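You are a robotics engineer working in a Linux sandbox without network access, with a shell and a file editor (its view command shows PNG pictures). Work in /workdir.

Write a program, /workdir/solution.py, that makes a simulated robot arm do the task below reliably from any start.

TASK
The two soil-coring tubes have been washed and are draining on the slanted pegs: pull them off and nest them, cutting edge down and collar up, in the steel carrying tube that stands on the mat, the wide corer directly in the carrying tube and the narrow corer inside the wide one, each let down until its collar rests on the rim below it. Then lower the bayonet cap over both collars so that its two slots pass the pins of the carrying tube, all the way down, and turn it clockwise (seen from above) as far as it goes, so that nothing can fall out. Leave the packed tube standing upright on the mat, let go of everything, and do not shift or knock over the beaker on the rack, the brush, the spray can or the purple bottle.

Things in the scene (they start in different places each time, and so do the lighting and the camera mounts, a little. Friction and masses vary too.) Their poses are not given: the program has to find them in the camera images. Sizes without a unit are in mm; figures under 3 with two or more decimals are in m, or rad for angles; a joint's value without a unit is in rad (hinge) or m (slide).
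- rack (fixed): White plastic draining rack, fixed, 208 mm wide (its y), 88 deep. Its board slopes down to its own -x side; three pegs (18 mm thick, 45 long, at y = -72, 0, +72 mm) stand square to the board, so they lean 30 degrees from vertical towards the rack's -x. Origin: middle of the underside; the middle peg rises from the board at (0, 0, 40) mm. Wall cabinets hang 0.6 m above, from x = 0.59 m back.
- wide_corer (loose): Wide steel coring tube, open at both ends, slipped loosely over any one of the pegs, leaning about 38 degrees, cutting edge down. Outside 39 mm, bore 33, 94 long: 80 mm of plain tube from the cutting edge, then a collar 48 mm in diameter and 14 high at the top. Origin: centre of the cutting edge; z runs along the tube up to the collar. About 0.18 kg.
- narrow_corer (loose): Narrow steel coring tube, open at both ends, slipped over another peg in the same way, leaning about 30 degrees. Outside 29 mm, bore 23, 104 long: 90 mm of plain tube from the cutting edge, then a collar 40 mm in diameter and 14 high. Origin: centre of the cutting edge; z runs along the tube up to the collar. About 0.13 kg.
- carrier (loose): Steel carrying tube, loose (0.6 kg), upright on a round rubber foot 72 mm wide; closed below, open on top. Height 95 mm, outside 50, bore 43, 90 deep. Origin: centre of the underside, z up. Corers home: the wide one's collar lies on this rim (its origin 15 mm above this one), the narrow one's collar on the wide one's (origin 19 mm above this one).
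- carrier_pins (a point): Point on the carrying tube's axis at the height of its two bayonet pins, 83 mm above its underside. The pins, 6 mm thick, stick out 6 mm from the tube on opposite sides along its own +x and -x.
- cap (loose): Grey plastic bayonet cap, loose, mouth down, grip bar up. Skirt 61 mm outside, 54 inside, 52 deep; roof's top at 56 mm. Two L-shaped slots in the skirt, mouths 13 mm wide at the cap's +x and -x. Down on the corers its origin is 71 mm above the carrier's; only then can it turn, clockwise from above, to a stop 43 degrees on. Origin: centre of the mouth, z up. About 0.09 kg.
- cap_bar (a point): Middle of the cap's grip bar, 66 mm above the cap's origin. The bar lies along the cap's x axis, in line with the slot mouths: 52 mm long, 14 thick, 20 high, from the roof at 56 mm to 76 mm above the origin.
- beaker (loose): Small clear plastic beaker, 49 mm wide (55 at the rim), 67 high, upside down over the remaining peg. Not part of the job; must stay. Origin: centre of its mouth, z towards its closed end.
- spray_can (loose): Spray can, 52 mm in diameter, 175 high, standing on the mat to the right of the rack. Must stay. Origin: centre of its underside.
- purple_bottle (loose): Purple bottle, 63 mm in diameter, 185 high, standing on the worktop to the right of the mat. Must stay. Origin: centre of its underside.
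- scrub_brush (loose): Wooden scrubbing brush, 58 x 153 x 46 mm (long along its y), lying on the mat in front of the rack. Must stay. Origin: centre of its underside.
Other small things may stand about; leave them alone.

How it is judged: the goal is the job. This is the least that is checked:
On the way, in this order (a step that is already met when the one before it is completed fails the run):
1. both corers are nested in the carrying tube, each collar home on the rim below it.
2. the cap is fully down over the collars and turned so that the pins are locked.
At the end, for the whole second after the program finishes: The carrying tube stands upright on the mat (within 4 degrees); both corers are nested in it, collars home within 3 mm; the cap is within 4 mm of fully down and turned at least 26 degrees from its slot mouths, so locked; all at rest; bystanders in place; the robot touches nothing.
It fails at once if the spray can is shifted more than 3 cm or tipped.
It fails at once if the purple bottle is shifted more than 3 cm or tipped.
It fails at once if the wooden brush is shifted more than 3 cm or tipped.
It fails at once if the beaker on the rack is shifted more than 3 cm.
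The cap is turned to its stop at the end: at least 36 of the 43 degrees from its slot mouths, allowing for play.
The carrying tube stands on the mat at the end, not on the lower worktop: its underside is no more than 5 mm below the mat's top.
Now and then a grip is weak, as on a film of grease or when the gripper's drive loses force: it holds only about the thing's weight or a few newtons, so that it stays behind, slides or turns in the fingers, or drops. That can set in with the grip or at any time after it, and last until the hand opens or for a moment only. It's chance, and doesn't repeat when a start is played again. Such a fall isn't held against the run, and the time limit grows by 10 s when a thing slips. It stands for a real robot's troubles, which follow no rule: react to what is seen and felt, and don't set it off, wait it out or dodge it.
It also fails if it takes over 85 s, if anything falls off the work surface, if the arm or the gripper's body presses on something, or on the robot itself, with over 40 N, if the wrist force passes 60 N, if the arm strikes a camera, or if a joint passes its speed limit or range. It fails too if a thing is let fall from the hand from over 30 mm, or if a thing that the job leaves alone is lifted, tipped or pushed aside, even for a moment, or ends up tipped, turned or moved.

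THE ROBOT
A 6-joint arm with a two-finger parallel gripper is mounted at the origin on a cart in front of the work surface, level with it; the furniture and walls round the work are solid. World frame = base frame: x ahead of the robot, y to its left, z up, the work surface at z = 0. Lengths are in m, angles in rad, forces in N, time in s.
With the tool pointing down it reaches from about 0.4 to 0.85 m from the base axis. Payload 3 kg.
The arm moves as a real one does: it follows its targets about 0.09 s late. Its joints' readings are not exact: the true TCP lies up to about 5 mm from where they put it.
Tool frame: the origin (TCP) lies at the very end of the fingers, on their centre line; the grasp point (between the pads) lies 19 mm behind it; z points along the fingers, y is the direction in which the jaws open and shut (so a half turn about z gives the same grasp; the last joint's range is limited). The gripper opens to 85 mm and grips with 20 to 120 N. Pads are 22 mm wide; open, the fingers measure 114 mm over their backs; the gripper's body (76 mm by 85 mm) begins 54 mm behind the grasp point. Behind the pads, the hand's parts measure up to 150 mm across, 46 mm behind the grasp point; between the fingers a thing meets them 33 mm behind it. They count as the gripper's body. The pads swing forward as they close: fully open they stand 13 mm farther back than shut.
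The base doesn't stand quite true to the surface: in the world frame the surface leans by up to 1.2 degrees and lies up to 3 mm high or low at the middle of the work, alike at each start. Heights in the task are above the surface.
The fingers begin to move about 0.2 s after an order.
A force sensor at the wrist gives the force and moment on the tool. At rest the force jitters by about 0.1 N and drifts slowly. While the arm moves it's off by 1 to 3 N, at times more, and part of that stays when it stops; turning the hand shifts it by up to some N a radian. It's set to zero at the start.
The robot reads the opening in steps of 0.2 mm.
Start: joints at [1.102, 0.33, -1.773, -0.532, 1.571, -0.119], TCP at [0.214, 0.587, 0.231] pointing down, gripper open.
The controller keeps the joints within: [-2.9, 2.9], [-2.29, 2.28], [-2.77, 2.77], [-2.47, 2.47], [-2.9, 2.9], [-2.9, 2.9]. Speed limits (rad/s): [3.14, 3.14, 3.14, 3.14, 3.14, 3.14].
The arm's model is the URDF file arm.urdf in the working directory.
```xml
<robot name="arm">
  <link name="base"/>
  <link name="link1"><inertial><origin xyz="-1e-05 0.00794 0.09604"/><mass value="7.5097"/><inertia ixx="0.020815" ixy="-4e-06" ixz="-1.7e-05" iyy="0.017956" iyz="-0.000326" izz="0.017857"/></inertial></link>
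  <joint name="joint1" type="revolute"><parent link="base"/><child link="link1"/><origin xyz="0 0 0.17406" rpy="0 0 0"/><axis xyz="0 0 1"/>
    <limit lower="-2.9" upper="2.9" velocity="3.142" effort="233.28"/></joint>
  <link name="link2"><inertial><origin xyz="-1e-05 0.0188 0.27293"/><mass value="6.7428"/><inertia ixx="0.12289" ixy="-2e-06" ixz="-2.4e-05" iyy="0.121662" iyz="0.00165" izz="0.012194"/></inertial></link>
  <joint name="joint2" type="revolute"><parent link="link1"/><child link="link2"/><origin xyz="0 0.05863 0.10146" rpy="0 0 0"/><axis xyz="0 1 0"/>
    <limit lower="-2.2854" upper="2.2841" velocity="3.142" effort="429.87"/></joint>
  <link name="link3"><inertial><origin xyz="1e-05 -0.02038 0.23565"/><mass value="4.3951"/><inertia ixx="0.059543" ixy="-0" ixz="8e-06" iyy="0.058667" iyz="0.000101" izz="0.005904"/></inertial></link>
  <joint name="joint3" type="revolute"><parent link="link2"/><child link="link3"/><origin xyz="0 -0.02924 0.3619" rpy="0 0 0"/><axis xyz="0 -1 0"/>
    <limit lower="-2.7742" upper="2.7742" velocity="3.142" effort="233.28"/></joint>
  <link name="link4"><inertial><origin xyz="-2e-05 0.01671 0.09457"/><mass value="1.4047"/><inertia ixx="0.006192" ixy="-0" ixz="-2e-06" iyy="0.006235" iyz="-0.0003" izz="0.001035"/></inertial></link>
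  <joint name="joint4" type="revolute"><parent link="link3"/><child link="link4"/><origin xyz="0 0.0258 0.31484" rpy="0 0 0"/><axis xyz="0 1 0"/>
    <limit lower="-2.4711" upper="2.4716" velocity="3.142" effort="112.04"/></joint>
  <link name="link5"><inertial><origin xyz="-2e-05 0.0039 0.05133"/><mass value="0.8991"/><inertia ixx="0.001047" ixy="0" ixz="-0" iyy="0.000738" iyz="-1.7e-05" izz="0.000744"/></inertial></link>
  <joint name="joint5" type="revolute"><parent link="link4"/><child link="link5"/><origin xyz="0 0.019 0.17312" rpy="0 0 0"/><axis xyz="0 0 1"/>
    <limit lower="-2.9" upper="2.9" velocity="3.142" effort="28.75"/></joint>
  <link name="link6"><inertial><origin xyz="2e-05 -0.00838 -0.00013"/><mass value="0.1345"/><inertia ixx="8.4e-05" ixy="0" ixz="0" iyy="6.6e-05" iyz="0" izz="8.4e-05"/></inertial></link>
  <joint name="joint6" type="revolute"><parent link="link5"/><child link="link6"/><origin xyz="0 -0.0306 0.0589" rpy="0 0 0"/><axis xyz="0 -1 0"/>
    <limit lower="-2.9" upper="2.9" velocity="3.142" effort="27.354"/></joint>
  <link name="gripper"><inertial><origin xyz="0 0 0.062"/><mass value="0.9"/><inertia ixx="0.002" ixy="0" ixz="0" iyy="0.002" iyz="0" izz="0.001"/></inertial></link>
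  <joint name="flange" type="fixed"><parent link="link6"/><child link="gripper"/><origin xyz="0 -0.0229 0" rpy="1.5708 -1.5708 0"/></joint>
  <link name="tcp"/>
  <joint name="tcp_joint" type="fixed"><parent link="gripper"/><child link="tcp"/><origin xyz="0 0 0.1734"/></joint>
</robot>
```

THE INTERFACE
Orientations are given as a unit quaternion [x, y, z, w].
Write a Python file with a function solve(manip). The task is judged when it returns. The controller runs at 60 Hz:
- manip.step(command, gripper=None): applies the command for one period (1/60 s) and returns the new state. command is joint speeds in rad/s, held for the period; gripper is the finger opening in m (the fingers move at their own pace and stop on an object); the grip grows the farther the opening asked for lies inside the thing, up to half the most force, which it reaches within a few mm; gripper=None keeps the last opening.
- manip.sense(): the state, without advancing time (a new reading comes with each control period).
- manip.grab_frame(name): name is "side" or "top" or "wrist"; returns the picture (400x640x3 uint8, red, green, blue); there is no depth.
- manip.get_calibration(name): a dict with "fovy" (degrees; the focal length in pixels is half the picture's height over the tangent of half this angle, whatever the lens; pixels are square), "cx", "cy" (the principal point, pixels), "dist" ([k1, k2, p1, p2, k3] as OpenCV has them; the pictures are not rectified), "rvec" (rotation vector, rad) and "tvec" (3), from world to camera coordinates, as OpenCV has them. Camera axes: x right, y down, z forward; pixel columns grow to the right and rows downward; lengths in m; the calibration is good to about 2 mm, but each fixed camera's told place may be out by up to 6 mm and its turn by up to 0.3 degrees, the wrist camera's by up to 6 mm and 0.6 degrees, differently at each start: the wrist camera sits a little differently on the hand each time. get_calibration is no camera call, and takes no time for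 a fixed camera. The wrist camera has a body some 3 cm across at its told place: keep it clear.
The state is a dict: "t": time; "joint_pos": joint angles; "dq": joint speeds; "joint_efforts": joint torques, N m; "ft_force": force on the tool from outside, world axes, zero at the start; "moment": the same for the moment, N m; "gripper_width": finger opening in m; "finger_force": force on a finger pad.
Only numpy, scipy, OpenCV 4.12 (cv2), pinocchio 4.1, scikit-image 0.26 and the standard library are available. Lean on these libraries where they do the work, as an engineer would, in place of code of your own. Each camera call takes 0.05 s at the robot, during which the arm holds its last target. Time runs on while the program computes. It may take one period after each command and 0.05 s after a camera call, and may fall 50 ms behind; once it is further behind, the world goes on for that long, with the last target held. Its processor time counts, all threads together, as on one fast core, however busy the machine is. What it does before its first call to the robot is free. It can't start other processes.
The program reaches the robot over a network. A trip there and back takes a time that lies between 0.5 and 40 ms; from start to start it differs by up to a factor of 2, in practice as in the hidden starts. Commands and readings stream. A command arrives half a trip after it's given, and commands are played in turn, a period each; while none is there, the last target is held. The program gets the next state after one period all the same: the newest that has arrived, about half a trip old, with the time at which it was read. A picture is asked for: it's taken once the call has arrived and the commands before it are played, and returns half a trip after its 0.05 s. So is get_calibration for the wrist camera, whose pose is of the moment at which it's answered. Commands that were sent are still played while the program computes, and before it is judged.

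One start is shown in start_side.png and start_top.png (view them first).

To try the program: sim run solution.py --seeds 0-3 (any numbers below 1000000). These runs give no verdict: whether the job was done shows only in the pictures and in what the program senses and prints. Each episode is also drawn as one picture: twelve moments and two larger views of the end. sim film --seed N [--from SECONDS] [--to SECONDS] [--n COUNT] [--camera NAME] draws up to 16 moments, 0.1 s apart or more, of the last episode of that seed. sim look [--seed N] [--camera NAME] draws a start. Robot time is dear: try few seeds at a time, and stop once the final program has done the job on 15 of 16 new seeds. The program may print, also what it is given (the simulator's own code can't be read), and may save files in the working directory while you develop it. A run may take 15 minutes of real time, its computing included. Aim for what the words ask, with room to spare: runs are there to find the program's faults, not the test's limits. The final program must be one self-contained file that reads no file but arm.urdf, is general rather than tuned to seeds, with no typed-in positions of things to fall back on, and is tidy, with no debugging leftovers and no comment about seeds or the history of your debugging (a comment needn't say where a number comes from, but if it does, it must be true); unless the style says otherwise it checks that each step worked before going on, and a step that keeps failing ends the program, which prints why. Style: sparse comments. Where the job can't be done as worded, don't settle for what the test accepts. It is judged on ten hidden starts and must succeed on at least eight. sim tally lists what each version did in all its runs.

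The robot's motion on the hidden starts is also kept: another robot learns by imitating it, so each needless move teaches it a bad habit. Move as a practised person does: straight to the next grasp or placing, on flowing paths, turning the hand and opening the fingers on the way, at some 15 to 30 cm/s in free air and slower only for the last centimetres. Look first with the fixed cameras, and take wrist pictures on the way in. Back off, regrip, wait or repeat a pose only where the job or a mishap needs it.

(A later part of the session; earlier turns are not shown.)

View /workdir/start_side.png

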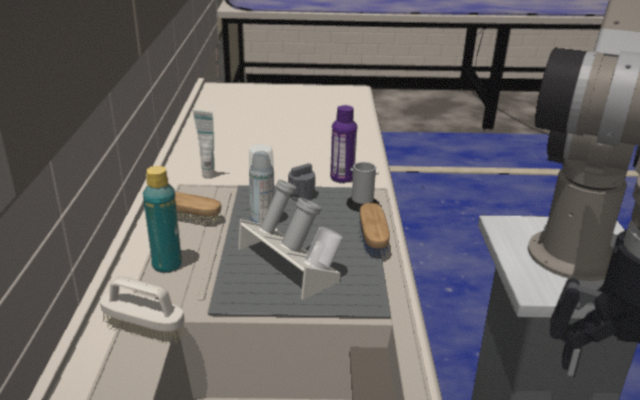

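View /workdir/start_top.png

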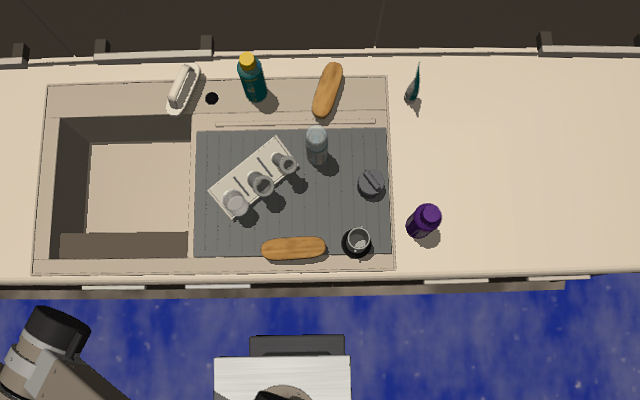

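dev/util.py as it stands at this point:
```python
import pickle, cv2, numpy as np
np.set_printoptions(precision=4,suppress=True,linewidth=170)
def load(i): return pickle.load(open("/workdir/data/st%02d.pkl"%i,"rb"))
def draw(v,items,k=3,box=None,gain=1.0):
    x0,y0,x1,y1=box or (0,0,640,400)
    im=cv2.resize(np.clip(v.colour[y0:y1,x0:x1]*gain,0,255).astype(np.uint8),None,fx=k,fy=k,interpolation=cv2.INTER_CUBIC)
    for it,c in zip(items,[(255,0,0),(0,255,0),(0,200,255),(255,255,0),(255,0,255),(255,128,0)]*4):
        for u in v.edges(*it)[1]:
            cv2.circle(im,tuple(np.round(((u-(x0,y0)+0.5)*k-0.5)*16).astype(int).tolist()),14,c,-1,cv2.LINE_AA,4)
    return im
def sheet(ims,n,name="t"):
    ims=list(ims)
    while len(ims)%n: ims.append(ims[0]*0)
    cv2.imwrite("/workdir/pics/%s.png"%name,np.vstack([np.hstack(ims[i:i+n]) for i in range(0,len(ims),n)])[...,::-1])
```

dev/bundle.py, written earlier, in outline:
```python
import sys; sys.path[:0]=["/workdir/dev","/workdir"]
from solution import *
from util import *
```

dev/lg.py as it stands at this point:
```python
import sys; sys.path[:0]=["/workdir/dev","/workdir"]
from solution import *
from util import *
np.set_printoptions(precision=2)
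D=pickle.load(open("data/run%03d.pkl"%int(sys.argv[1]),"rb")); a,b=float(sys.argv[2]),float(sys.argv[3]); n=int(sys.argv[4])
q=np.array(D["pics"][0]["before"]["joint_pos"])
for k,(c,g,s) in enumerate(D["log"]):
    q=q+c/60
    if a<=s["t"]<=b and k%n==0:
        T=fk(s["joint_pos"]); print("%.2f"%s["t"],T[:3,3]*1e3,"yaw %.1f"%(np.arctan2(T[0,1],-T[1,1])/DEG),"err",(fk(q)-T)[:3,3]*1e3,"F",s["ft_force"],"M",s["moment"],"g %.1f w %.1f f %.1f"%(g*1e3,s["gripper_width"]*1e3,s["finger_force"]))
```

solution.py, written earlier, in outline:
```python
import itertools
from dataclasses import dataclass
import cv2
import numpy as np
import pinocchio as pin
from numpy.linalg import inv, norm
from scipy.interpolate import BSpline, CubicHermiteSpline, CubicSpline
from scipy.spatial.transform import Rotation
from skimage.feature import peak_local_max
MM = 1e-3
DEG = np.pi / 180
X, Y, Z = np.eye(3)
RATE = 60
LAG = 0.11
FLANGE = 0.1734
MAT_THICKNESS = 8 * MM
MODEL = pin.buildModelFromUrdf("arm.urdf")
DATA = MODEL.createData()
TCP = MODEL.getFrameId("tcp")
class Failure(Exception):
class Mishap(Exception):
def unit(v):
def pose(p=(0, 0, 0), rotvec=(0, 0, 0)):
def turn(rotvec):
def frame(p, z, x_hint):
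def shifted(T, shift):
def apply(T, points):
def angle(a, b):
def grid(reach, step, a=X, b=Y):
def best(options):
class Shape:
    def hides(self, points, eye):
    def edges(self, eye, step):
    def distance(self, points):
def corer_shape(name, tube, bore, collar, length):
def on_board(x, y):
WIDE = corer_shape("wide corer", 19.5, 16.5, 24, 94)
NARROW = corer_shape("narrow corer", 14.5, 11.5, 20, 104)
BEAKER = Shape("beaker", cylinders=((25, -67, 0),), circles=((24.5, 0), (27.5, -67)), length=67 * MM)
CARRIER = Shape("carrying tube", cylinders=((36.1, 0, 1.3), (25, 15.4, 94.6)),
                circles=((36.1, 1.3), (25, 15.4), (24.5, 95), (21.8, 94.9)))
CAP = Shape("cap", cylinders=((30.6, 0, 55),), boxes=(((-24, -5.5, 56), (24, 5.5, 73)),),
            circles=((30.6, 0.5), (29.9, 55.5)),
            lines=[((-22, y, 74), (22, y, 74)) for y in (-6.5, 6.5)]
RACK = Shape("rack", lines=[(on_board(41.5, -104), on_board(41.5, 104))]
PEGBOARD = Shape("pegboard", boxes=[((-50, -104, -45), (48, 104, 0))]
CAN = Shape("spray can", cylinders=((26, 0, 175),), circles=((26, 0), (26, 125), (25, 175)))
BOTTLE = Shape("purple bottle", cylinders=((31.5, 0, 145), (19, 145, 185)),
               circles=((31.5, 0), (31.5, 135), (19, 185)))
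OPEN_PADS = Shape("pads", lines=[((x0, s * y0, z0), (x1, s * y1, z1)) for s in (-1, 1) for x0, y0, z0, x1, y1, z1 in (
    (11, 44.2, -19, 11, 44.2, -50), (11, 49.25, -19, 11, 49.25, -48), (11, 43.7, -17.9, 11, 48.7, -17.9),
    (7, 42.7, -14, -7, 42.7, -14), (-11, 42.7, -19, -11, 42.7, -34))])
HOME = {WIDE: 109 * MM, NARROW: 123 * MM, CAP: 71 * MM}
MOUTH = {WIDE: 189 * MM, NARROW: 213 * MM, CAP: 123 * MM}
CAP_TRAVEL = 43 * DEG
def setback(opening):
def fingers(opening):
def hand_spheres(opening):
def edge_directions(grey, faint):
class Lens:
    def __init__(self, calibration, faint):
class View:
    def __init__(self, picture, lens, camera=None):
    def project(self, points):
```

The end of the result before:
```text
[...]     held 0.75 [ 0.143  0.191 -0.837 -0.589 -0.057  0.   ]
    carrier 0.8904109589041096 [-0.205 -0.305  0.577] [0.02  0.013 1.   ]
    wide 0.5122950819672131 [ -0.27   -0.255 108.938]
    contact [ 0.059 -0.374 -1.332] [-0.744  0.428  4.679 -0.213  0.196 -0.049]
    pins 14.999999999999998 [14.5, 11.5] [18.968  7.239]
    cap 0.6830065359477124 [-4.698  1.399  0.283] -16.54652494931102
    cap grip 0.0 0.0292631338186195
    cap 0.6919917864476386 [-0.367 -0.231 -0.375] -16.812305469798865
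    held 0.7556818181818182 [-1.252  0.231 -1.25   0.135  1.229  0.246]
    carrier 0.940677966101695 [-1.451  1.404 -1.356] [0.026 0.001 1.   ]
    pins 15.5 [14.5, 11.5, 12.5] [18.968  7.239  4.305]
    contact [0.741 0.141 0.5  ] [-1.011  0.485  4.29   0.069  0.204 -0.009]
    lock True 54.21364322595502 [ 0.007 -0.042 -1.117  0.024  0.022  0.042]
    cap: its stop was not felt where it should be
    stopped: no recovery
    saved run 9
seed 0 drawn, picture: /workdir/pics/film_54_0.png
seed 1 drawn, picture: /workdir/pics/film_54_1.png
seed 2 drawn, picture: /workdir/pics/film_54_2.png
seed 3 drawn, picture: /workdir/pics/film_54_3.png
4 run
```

```bash
cd /workdir; cat > dev/lk.py <<'E'
import sys; sys.path[:0]=["/workdir/dev","/workdir"]
from solution import *
from util import *
np.set_printoptions(precision=2)
for f in sys.argv[1:]:
    D=pickle.load(open("data/run%03d.pkl"%int(f),"rb")); L=D["log"]
    ks=[k for k,l in enumerate(L) if l[1] and l[1]<0.003]; e=ks[-1]
    N=[n for n in D["notes"] if n["shape"]=="carrying tube"][-1]; C=N["T"]
    q=np.array(D["pics"][0]["before"]["joint_pos"]); print(f)
    k0=max(k for k in ks if abs(facing(fk(L[k][2]["joint_pos"]))-facing(fk(L[e][2]["joint_pos"])))>0.03 or k==ks[0])
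    for k,(c,g,s) in enumerate(L):
        q=q+c/60
        if e-(110 if k0>e-20 else 60)<k<e+20 and k%4==0:
            T=fk(s["joint_pos"]); print("%.2f"%s["t"],apply(inv(C),T[:3,3])*1e3,"yaw %.1f"%(facing(T)/DEG),"err",(fk(q)-T)[:3,3]*1e3,"F",s["ft_force"],"M",s["moment"],"w %.1f f %.1f"%(s["gripper_width"]*1e3,s["finger_force"]))
E
python dev/lk.py 7 9; python dev/lk.py 6 | tail -14
```

View /workdir/pics/film_54_3.png

```text
7
23.76 [  0.13  -0.01 133.28] yaw -8.4 err [-0.43  0.03 -1.6 ] F [-1.16  0.15 -0.72] M [ 0.   -0.01 -0.01] w 12.2 f 61.0
23.82 [  0.2   -0.04 132.73] yaw -8.4 err [-0.51  0.05 -1.71] F [-2.21  0.68  5.39] M [ 0.22  0.29 -0.01] w 12.2 f 61.8
23.89 [  0.54  -0.24 132.75] yaw -8.4 err [-0.35  0.2  -0.02] F [-1.77  0.41  3.62] M [ 0.12  0.17 -0.01] w 12.2 f 61.6
23.96 [  0.54  -0.24 132.75] yaw -8.4 err [-0.35  0.2  -0.01] F [-1.73  0.44  3.23] M [ 0.13  0.17 -0.01] w 12.2 f 61.5
24.02 [  0.54  -0.25 132.75] yaw -9.3 err [-0.35  0.21 -0.01] F [-1.33  0.39  2.97] M [0.02 0.08 0.01] w 12.2 f 61.5
24.09 [  0.54  -0.25 132.75] yaw -11.2 err [-0.35  0.21 -0.02] F [-1.76  0.28  3.2 ] M [0.01 0.09 0.01] w 12.2 f 61.5
24.16 [  0.54  -0.25 132.75] yaw -14.0 err [-0.35  0.21 -0.01] F [-1.97  0.08  3.62] M [-0.    0.09  0.  ] w 12.2 f 61.5
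24.23 [  0.54  -0.25 132.75] yaw -17.5 err [-0.35  0.22 -0.01] F [-2.    0.29  3.43] M [ 0.    0.09 -0.  ] w 12.2 f 61.5
24.29 [  0.54  -0.25 132.75] yaw -21.2 err [-0.35  0.22 -0.02] F [-0.89 -0.04  3.66] M [0.   0.1  0.01] w 12.2 f 61.5
24.36 [  0.54  -0.25 132.75] yaw -24.9 err [-0.35  0.22 -0.02] F [-1.65 -0.45  2.93] M [-0.01  0.1   0.  ] w 12.2 f 61.5
24.43 [  0.54  -0.25 132.75] yaw -28.7 err [-0.35  0.23 -0.01] F [-1.29 -0.38  3.13] M [-0.01  0.1  -0.01] w 12.2 f 61.5
24.49 [  0.54  -0.25 132.75] yaw -32.4 err [-0.35  0.23 -0.02] F [-0.84  0.45  3.17] M [-0.01  0.1   0.  ] w 12.2 f 61.5
24.56 [  0.46  -0.41 132.75] yaw -36.2 err [-0.26  0.39 -0.02] F [-2.45  0.65  3.49] M [ 0.06  0.09 -0.  ] w 12.2 f 61.5
24.62 [  0.36  -0.57 132.75] yaw -39.5 err [-0.16  0.55 -0.02] F [-2.37  0.81  3.13] M [0.04 0.13 0.  ] w 12.2 f 61.5
24.69 [  0.32  -0.64 132.76] yaw -42.0 err [-0.12  0.63 -0.03] F [-1.97  0.93  3.65] M [0.06 0.13 0.01] w 12.2 f 61.6
24.76 [  0.29  -0.7  132.76] yaw -43.7 err [-0.09  0.68 -0.03] F [-1.46  1.07  3.49] M [0.07 0.14 0.01] w 12.2 f 61.6
24.82 [  0.27  -0.74 132.76] yaw -45.1 err [-0.07  0.72 -0.03] F [-2.13  0.93  3.93] M [0.07 0.14 0.  ] w 12.2 f 61.6
24.89 [  0.25  -0.77 132.76] yaw -46.4 err [-0.05  0.76 -0.03] F [-1.97  0.68  4.01] M [ 0.07  0.14 -0.  ] w 12.2 f 61.6
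24.96 [  0.23  -0.81 132.76] yaw -47.7 err [-0.03  0.8  -0.03] F [-1.84  0.73  3.82] M [ 0.07  0.14 -0.  ] w 12.2 f 61.6
25.02 [  0.21  -0.85 132.76] yaw -48.9 err [-0.01  0.84 -0.03] F [-1.77  0.67  4.36] M [0.07 0.14 0.01] w 12.2 f 61.6
25.09 [  0.19  -0.88 132.76] yaw -50.2 err [ 0.01  0.87 -0.03] F [-1.63  0.91  4.62] M [0.09 0.15 0.  ] w 12.2 f 61.6
25.16 [  0.12  -0.81 132.67] yaw -51.5 err [0.09 0.8  0.05] F [-0.84  2.1  10.94] M [ 0.36 -0.07  0.07] w 12.2 f 62.5
25.23 [  0.11  -0.81 132.67] yaw -52.7 err [0.09 0.8  0.06] F [-1.63  1.53 11.32] M [0.27 0.03 0.08] w 12.2 f 62.5
25.29 [  0.11  -0.82 132.67] yaw -54.0 err [0.1  0.81 0.06] F [-1.36  1.06 11.43] M [0.14 0.05 0.08] w 12.2 f 62.5
25.36 [  0.11  -0.81 132.67] yaw -55.3 err [0.1  0.8  0.06] F [-1.43  1.89 10.83] M [0.28 0.02 0.07] w 12.2 f 62.5
25.43 [  0.04  -0.78 132.61] yaw -56.6 err [0.16 0.77 0.12] F [-1.11  0.61 18.1 ] M [ 0.04 -0.14  0.1 ] w 12.2 f 63.4
25.49 [  0.04  -0.78 132.59] yaw -57.8 err [0.17 0.77 0.13] F [-1.38  0.67 18.19] M [0.1  0.02 0.11] w 12.2 f 63.5
25.56 [  0.04  -0.78 132.6 ] yaw -59.1 err [-0. -0.  0.] F [-1.39  0.82 18.23] M [0.12 0.03 0.11] w 12.2 f 63.5
25.62 [  0.04  -0.78 132.6 ] yaw -59.2 err [-0.  0. -0.] F [-1.2   0.83 18.36] M [0.1  0.02 0.01] w 12.2 f 63.5
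25.69 [  0.07  -0.79 132.62] yaw -58.6 err [-0.03  0.01 -0.02] F [-1.65  2.06 15.5 ] M [ 0.28  0.12 -0.05] w 12.2 f 63.1
25.76 [  0.12  -0.82 132.68] yaw -58.5 err [-0.09  0.03 -0.08] F [-2.16  2.27 10.16] M [ 0.36  0.2  -0.04] w 12.2 f 62.4
25.82 [  0.06  -0.79 132.58] yaw -58.4 err [-0.02  0.01  0.11] F [-1.42  1.27  0.21] M [ 0.02  0.01 -0.02] w 19.3 f 0.0
9
26.71 [  0.79   0.1  133.75] yaw 15.3 err [-0.34  0.21  0.02] F [-0.61  0.25  4.87] M [ 0.06  0.27 -0.01] w 12.2 f 61.6
26.77 [  0.79   0.1  133.76] yaw 14.4 err [-0.36  0.22  0.01] F [ 0.94 -0.92  4.21] M [-0.18 -0.01  0.02] w 12.2 f 61.5
26.84 [  0.79   0.1  133.76] yaw 12.3 err [-0.36  0.23  0.01] F [ 0.59 -0.83  4.77] M [-0.18 -0.01  0.02] w 12.2 f 61.5
26.91 [  0.85   0.06 133.82] yaw 9.3 err [-0.43  0.27 -0.05] F [ 0.23 -0.48  1.69] M [-0.12  0.06  0.01] w 12.2 f 61.3
26.98 [  0.84   0.07 133.84] yaw 5.8 err [-0.42  0.27 -0.07] F [ 0.15 -1.13  1.64] M [-0.13 -0.01  0.01] w 12.2 f 61.2
27.04 [  0.64  -0.25 133.86] yaw 2.1 err [-0.22  0.59 -0.09] F [ 0.59 -1.28  1.05] M [-0.1  -0.02 -0.01] w 12.2 f 61.1
27.11 [  0.47  -0.5  133.86] yaw -1.7 err [-0.06  0.84 -0.1 ] F [ 0.75 -1.05  0.18] M [-0.07  0.    0.  ] w 12.2 f 61.0
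27.18 [  0.31  -0.74 133.87] yaw -5.4 err [ 0.09  1.09 -0.11] F [ 0.02 -0.96 -0.  ] M [-0.06  0.02  0.  ] w 12.2 f 61.0
27.24 [  0.16  -1.   133.88] yaw -9.2 err [ 0.24  1.35 -0.13] F [-0.13  0.16 -0.66] M [-0.05  0.02  0.  ] w 12.2 f 61.0
27.31 [  0.    -1.26 133.89] yaw -12.9 err [ 0.39  1.61 -0.14] F [-0.45 -0.02 -0.55] M [-0.03  0.03 -0.  ] w 12.2 f 61.0
27.38 [ -0.13  -1.48 133.91] yaw -16.2 err [ 0.52  1.84 -0.16] F [ 0.03 -0.31 -0.25] M [-0.02  0.02  0.  ] w 12.2 f 60.9
27.44 [ -0.22  -1.65 133.91] yaw -18.6 err [ 0.61  2.01 -0.17] F [ 0.14 -0.47 -1.25] M [-0.    0.01 -0.01] w 12.2 f 60.9
27.51 [ -0.29  -1.77 133.92] yaw -20.2 err [ 0.67  2.13 -0.18] F [ 0.03 -0.29 -1.24] M [ 0.01  0.02 -0.  ] w 12.2 f 60.9
27.57 [ -0.34  -1.87 133.93] yaw -21.6 err [ 0.73  2.23 -0.19] F [ 0.3  -0.76 -1.78] M [ 0.01  0.   -0.  ] w 12.2 f 60.8
27.64 [ -0.39  -1.96 133.93] yaw -22.9 err [ 0.78  2.33 -0.19] F [ 0.02 -0.55 -1.2 ] M [ 0.01  0.01 -0.  ] w 12.2 f 60.8
27.71 [ -0.45  -2.05 133.93] yaw -24.2 err [ 0.83  2.42 -0.2 ] F [ 0.18 -0.95 -0.87] M [ 0.    0.01 -0.  ] w 12.2 f 60.8
27.77 [ -0.48  -2.08 133.92] yaw -25.4 err [ 0.86  2.46 -0.19] F [-0.73  0.01 -0.84] M [0.27 0.11 0.03] w 12.2 f 60.8
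27.84 [ -0.48  -2.08 133.92] yaw -26.7 err [ 0.86  2.46 -0.19] F [-0.48  0.59 -1.15] M [0.27 0.12 0.03] w 12.2 f 60.8
27.91 [ -0.45  -2.01 133.92] yaw -27.9 err [ 0.83  2.38 -0.19] F [-0.28  1.01 -1.47] M [0.27 0.16 0.02] w 12.2 f 60.8
27.98 [ -0.4   -1.82 133.93] yaw -29.1 err [ 0.78  2.2  -0.19] F [-0.33  0.11 -1.41] M [0.26 0.17 0.02] w 12.2 f 60.9
28.04 [ -0.35  -1.69 133.93] yaw -30.4 err [ 0.73  2.07 -0.19] F [-0.77  0.68 -1.15] M [0.27 0.16 0.03] w 12.2 f 60.8
28.11 [ -0.33  -1.62 133.93] yaw -31.6 err [ 0.71  2.01 -0.19] F [-0.38  0.41 -1.27] M [0.28 0.13 0.02] w 12.2 f 60.8
28.18 [ -0.35  -1.63 133.94] yaw -32.9 err [ 0.73  2.01 -0.2 ] F [ 0.2   0.03 -1.55] M [0.15 0.06 0.04] w 12.2 f 60.8
28.24 [ -0.38  -1.66 133.94] yaw -34.1 err [ 0.76  2.05 -0.2 ] F [-0.04 -0.53 -1.79] M [0.09 0.04 0.04] w 12.2 f 60.8
28.31 [ -0.4   -1.67 133.94] yaw -35.4 err [ 0.78  2.06 -0.2 ] F [-0.11 -0.03 -1.38] M [0.06 0.01 0.05] w 12.2 f 60.8
28.38 [ -0.42  -1.68 133.95] yaw -36.6 err [ 0.79  2.07 -0.21] F [-0.13 -0.37 -0.93] M [0.05 0.02 0.05] w 12.2 f 60.8
28.44 [ -0.43  -1.68 133.94] yaw -37.9 err [ 0.81  2.07 -0.21] F [ 0.36 -0.26 -1.25] M [0.05 0.02 0.05] w 12.2 f 60.8
28.51 [ -0.44  -1.64 133.95] yaw -39.0 err [-0.   -0.02  0.  ] F [ 0.08  0.08 -1.04] M [0.01 0.02 0.05] w 12.2 f 60.8
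28.57 [ -0.42  -1.55 133.96] yaw -39.4 err [-0.02 -0.11 -0.01] F [ 0.1  -0.7  -1.04] M [0.   0.01 0.05] w 12.2 f 60.9
28.64 [ -0.41  -1.55 133.96] yaw -39.2 err [-0.02 -0.12 -0.  ] F [ 0.08 -0.41 -0.98] M [0.02 0.01 0.01] w 12.2 f 60.9
28.71 [ -0.41  -1.55 133.96] yaw -38.9 err [-0.02 -0.12 -0.01] F [-0.07 -0.29 -0.85] M [0.02 0.01 0.  ] w 12.2 f 60.9
28.77 [ -0.41  -1.55 133.97] yaw -38.8 err [-0.03 -0.12 -0.02] F [ 0.18 -0.49  0.12] M [-0.   -0.01 -0.  ] w 15.8 f 0.0
23.31 [ -3.14   0.81 138.03] yaw -16.3 err [-0.25  0.54 -2.14] F [ 0.91 -1.38 -1.71] M [-0.12 -0.33  0.  ] w 12.2 f 60.7
23.38 [ -3.19   0.86 136.9 ] yaw -16.3 err [-0.12  0.43 -1.69] F [ 1.1  -1.42 -1.67] M [-0.13 -0.33 -0.01] w 12.2 f 60.7
23.44 [ -3.17   0.85 136.09] yaw -16.3 err [-0.13  0.42 -1.54] F [ 0.94 -1.29 -1.62] M [-0.13 -0.34 -0.01] w 12.2 f 60.7
23.51 [ -3.11   0.82 135.41] yaw -16.3 err [-0.27  0.49 -1.53] F [ 1.05 -1.24 -1.57] M [-0.13 -0.34 -0.  ] w 12.2 f 60.7
23.57 [ -3.08   0.81 134.81] yaw -16.3 err [-0.31  0.5  -1.59] F [ 1.12 -1.21  3.09] M [ 0.07  0.05 -0.03] w 12.2 f 61.3
23.64 [ -2.76   0.62 134.6 ] yaw -16.3 err [-0.24  0.16  0.15] F [-1.38 -0.14 10.9 ] M [ 0.5   1.07 -0.05] w 12.2 f 62.1
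23.71 [ -2.68   0.57 134.65] yaw -16.3 err [-0.3   0.29  0.1 ] F [-0.67 -0.89  9.19] M [ 0.31  0.78 -0.02] w 12.2 f 61.9
23.77 [ -2.67   0.56 134.66] yaw -16.8 err [-0.25  0.45  0.09] F [ 0.09 -1.04 10.46] M [0.24 0.71 0.03] w 12.2 f 62.0
23.84 [ -2.47   0.65 134.58] yaw -18.6 err [-0.3   0.34  0.1 ] F [-0.51 -2.12 15.78] M [0.22 1.27 0.13] w 12.2 f 62.7
23.91 [ -2.12   0.77 134.46] yaw -20.9 err [-0.43 -0.16  0.17] F [-1.33 -3.82 23.33] M [0.23 1.86 0.22] w 12.2 f 63.6
23.98 [ -2.33   0.45 134.49] yaw -19.7 err [-0.22  0.16  0.14] F [ 2.9  -0.07 19.72] M [ 0.9   0.86 -0.23] w 12.2 f 63.4
24.04 [ -2.51   0.1  134.57] yaw -18.9 err [-0.05  0.51  0.05] F [ 2.14  1.65 14.12] M [ 0.91  0.57 -0.24] w 12.2 f 62.6
24.11 [ -2.6   -0.45 134.7 ] yaw -18.7 err [ 0.04  1.06 -0.07] F [1.76 0.06 7.53] M [ 0.45  0.24 -0.13] w 12.7 f 43.3
24.18 [ -2.81  -0.74 134.67] yaw -18.6 err [0.38 1.31 0.3 ] F [ 1.01 -1.53 -0.79] M [-0.11 -0.26 -0.  ] w 21.8 f 0.0
```

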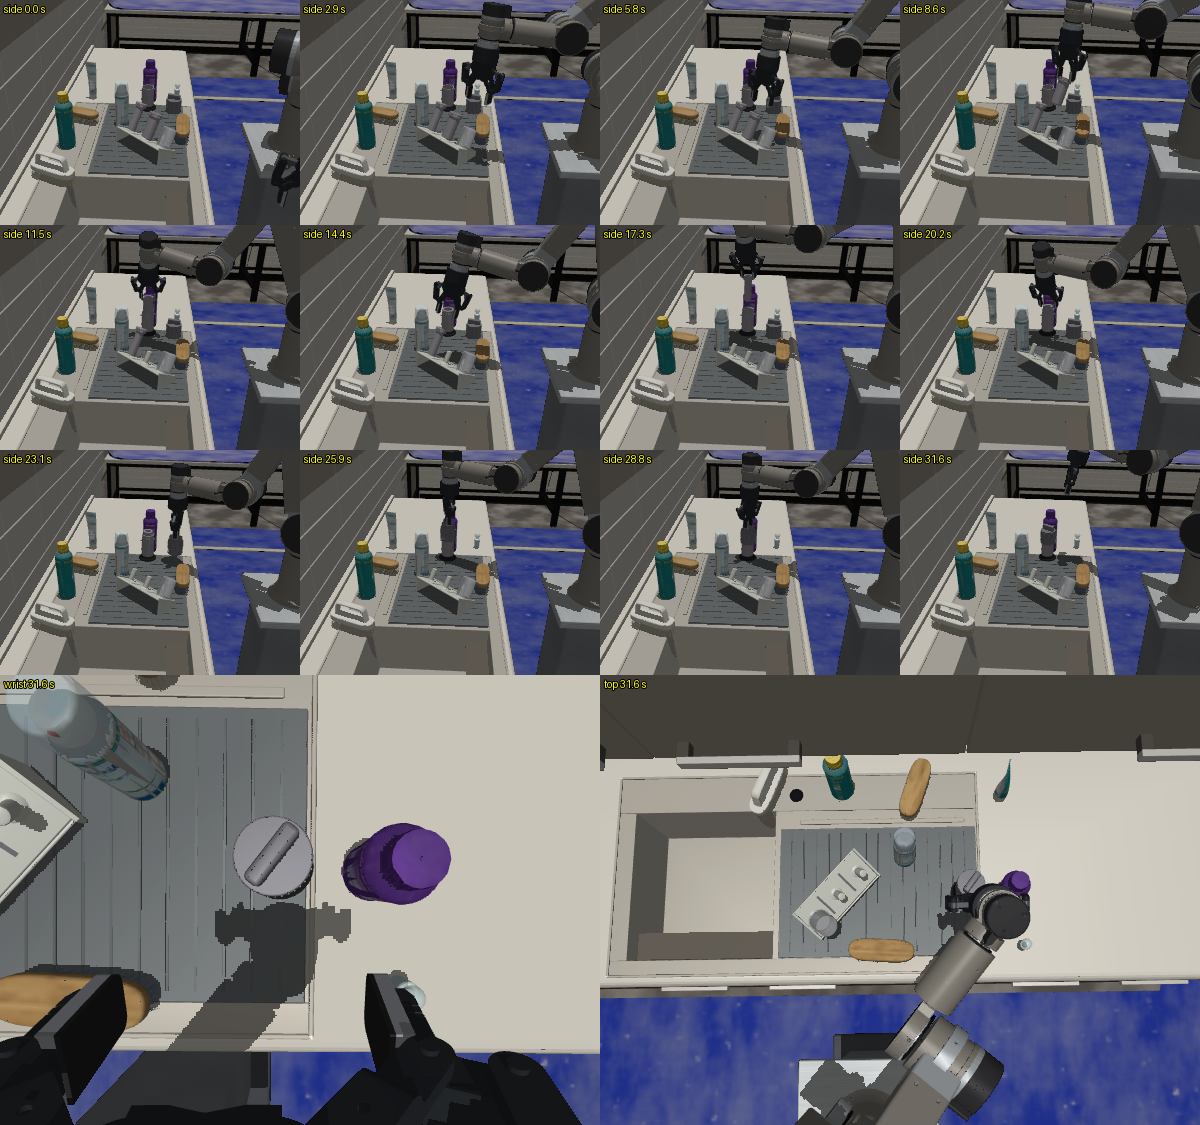

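```bash
cd /workdir; cat > dev/a.py <<'E'
from bundle import *
obs=[];V=[]
for f in range(6,10):
    D=pickle.load(open("data/run%03d.pkl"%f,"rb")); L=Lens(D["cal"]["wrist"],1.2); q0=D["pics"][0]["before"]["joint_pos"]
    M=camera_mount(View(D["pics"][2]["pic"],L),fk(q0)); N=D["notes"]; k=0
    for i,n in enumerate(N):
        if n["shape"]=="carrying tube":
            v=View(D["pics"][n["pic"]]["pic"],L,n["camera"]); h=n["camera"]@inv(M); held=(WIDE,NARROW,CAP)[k]
            v.blockers=[(fingers(n["width"]),h),(held,N[i-1]["T"])]+[(s,n["T"]@pose(HOME[s]*Z)) for s in (WIDE,NARROW)[:k]]
            obs.append([v,n["T"],f,k]); k+=1
for p in ([36.1,1.3,15.4],[36.1,2.3,16.4],[36.1,3.3,17.4],[36,3,17],[35.9,3,17],[36.2,3,17]):
    S=Shape("c",cylinders=((p[0],0,p[1]),(25,p[2],94.6)),circles=((p[0],p[1]),(25,p[2]),(24.5,95),(21.8,94.9))); R={0:[],1:[],2:[]}
    for v,T,f,k in obs:
        T2,s=refine([v],S,T,spread((10,10,5),(2,2,0))); b,uv,n=v.edges(S,T2,2); e,w=v.offsets(uv,n,2)
        R[k].append(np.r_[T2[:2,2],(apply(T2,0.095*Z)-apply(T,0.095*Z))/MM,s,np.mean(np.minimum(abs(e),1))])
    print(p); [print("  ",np.mean(r,0)) for r in R.values()]
E
python dev/a.py; python dev/lg.py 9 3.9 5.2 3 | cut -c1-32,70-200
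```

```text
[36.1, 1.3, 15.4]
   [0.0178 0.0093 0.0785 0.1627 0.3216 0.9198 0.2562]
   [ 0.0189  0.0092 -0.0766 -0.1563  0.2434  0.9033  0.255 ]
   [ 0.0265 -0.0022  0.0451 -0.0716  0.0816  0.9491  0.203 ]
[36.1, 2.3, 16.4]
   [ 0.0165  0.0057  0.0189 -0.0004 -0.1691  0.9246  0.2668]
   [ 0.0173  0.0058 -0.1988 -0.3843 -0.5189  0.9033  0.2553]
   [ 0.0238 -0.002  -0.1528 -0.0536 -0.7493  0.9404  0.2116]
[36.1, 3.3, 17.4]
   [ 0.0153  0.0019 -0.0554 -0.1937 -0.734   0.9281  0.2814]
   [ 0.0176  0.0061 -0.1679 -0.3425 -1.4152  0.8946  0.2485]
   [ 0.0207 -0.0016 -0.3827 -0.0237 -1.5666  0.9422  0.2179]
[36, 3, 17]
   [ 0.0156  0.0031  0.0202  0.0153 -0.1752  0.9232  0.2691]
   [ 0.0161  0.0035 -0.1752 -0.3377 -0.4083  0.8927  0.2609]
   [ 0.0216 -0.0018 -0.1293 -0.0757 -0.6178  0.942   0.2155]
[35.9, 3, 17]
   [0.0156 0.0028 0.0669 0.1324 0.1471 0.9191 0.2689]
   [ 0.0164  0.0037 -0.0465 -0.1202  0.2316  0.8898  0.27  ]
   [ 0.0214 -0.0018  0.0436 -0.0934  0.0268  0.9411  0.2201]
[36.2, 3, 17]
   [ 0.0157  0.0035 -0.0828 -0.2545 -0.8839  0.9282  0.2863]
   [ 0.0181  0.0076 -0.2311 -0.4222 -1.7092  0.8922  0.2555]
   [ 0.0216 -0.0015 -0.526   0.0184 -2.0237  0.9493  0.2226]
3.92 [492.4   22.41 139.83] yaw .37  0.41 -0.31] M [-0.1  0.1 -0. ] g 62.0 w 61.9 f 0.0
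3.97 [492.64  22.32 136.28] yaw  -0.2  -0.06] M [-0.09  0.08  0.  ] g 62.0 w 61.9 f 0.0
4.02 [493.24  22.51 133.78] yaw  -1.29 -0.22] M [-0.14  0.06 -0.01] g 62.0 w 61.9 f 0.0
4.07 [493.31  23.59 131.75] yaw  -0.57 -0.16] M [-0.1   0.06 -0.  ] g 62.0 w 61.9 f 0.0
4.12 [492.84  24.65 130.17] yaw  -0.14  0.01] M [-0.07  0.06 -0.01] g 62.0 w 61.9 f 0.0
4.17 [492.19  24.83 128.62] yaw   0.14 -0.36] M [-0.08  0.1   0.01] g 62.0 w 61.9 f 0.0
4.22 [492.07  24.63 127.47] yaw  -0.17 -0.19] M [-0.1   0.09  0.  ] g 62.0 w 61.9 f 0.0
4.27 [492.55  24.54 126.59] yaw  -0.06  0.02] M [-0.09  0.08  0.  ] g 62.0 w 61.9 f 0.0
4.32 [493.2   24.74 125.33] yaw  -0.39  0.21] M [-0.09  0.07 -0.  ] g 62.0 w 61.9 f 0.0
4.37 [493.34  25.4  123.04] yaw  -0.66  0.39] M [-0.08  0.06 -0.01] g 62.0 w 61.9 f 0.0
4.42 [492.93  26.05 120.02] yaw   0.31 -0.12] M [-0.08  0.08 -0.  ] g 62.0 w 61.9 f 0.0
4.47 [492.81  26.38 117.29] yaw   0.07  0.02] M [-0.09  0.09 -0.  ] g 62.0 w 61.9 f 0.0
4.52 [493.34  26.47 115.28] yaw   0.1  -0.82] M [-0.1   0.07 -0.  ] g 36.0 w 61.9 f 0.0
4.57 [493.76  26.57 114.2 ] yaw   0.03 -0.16] M [-0.09  0.07 -0.01] g 36.0 w 61.9 f 0.0
4.62 [493.88  26.66 113.72] yaw  -0.19 -0.24] M [-0.08  0.08 -0.  ] g 36.0 w 61.9 f 0.0
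4.67 [493.93  26.72 113.6 ] yaw  -0.01 -0.12] M [-0.08  0.07 -0.  ] g 36.0 w 61.9 f 0.0
4.72 [493.97  26.74 113.62] yaw   0.03 -0.21] M [-0.08  0.08  0.01] g 36.0 w 60.6 f 0.0
4.77 [493.99  26.76 113.64] yaw  -0.03 -0.13] M [-0.09  0.08  0.01] g 36.0 w 53.8 f 0.0
4.82 [494.04  26.74 113.71] yaw  -2.41 13.56] M [-0.14  0.89  0.14] g 36.0 w 46.5 f 21.7
4.87 [494.43  26.69 114.2 ] yaw  -2.29 15.6 ] M [0.01 1.29 0.27] g 36.0 w 44.9 f 58.9
4.92 [494.43  26.68 114.2 ] yaw  -2.58 15.31] M [0.03 1.37 0.29] g 36.0 w 44.9 f 58.9
4.97 [494.43  26.69 114.2 ] yaw  -2.48 15.41] M [0.04 1.36 0.29] g 36.0 w 44.9 f 58.9
5.02 [494.34  26.71 114.49] yaw   0.26 -2.5 ] M [-0.06  0.05 -0.01] g 36.0 w 44.7 f 61.7
5.07 [493.26  26.89 115.58] yaw  -0.26 -2.41] M [-0.08 -0.03 -0.02] g 36.0 w 44.7 f 61.6
5.12 [491.57  27.02 117.99] yaw   0.13 -2.04] M [-0.05  0.07 -0.  ] g 36.0 w 47.0 f 11.3
5.17 [490.09  26.01 122.19] yaw   0.02 -1.01] M [-0.06  0.07  0.  ] g 36.0 w 47.2 f 1.5
```

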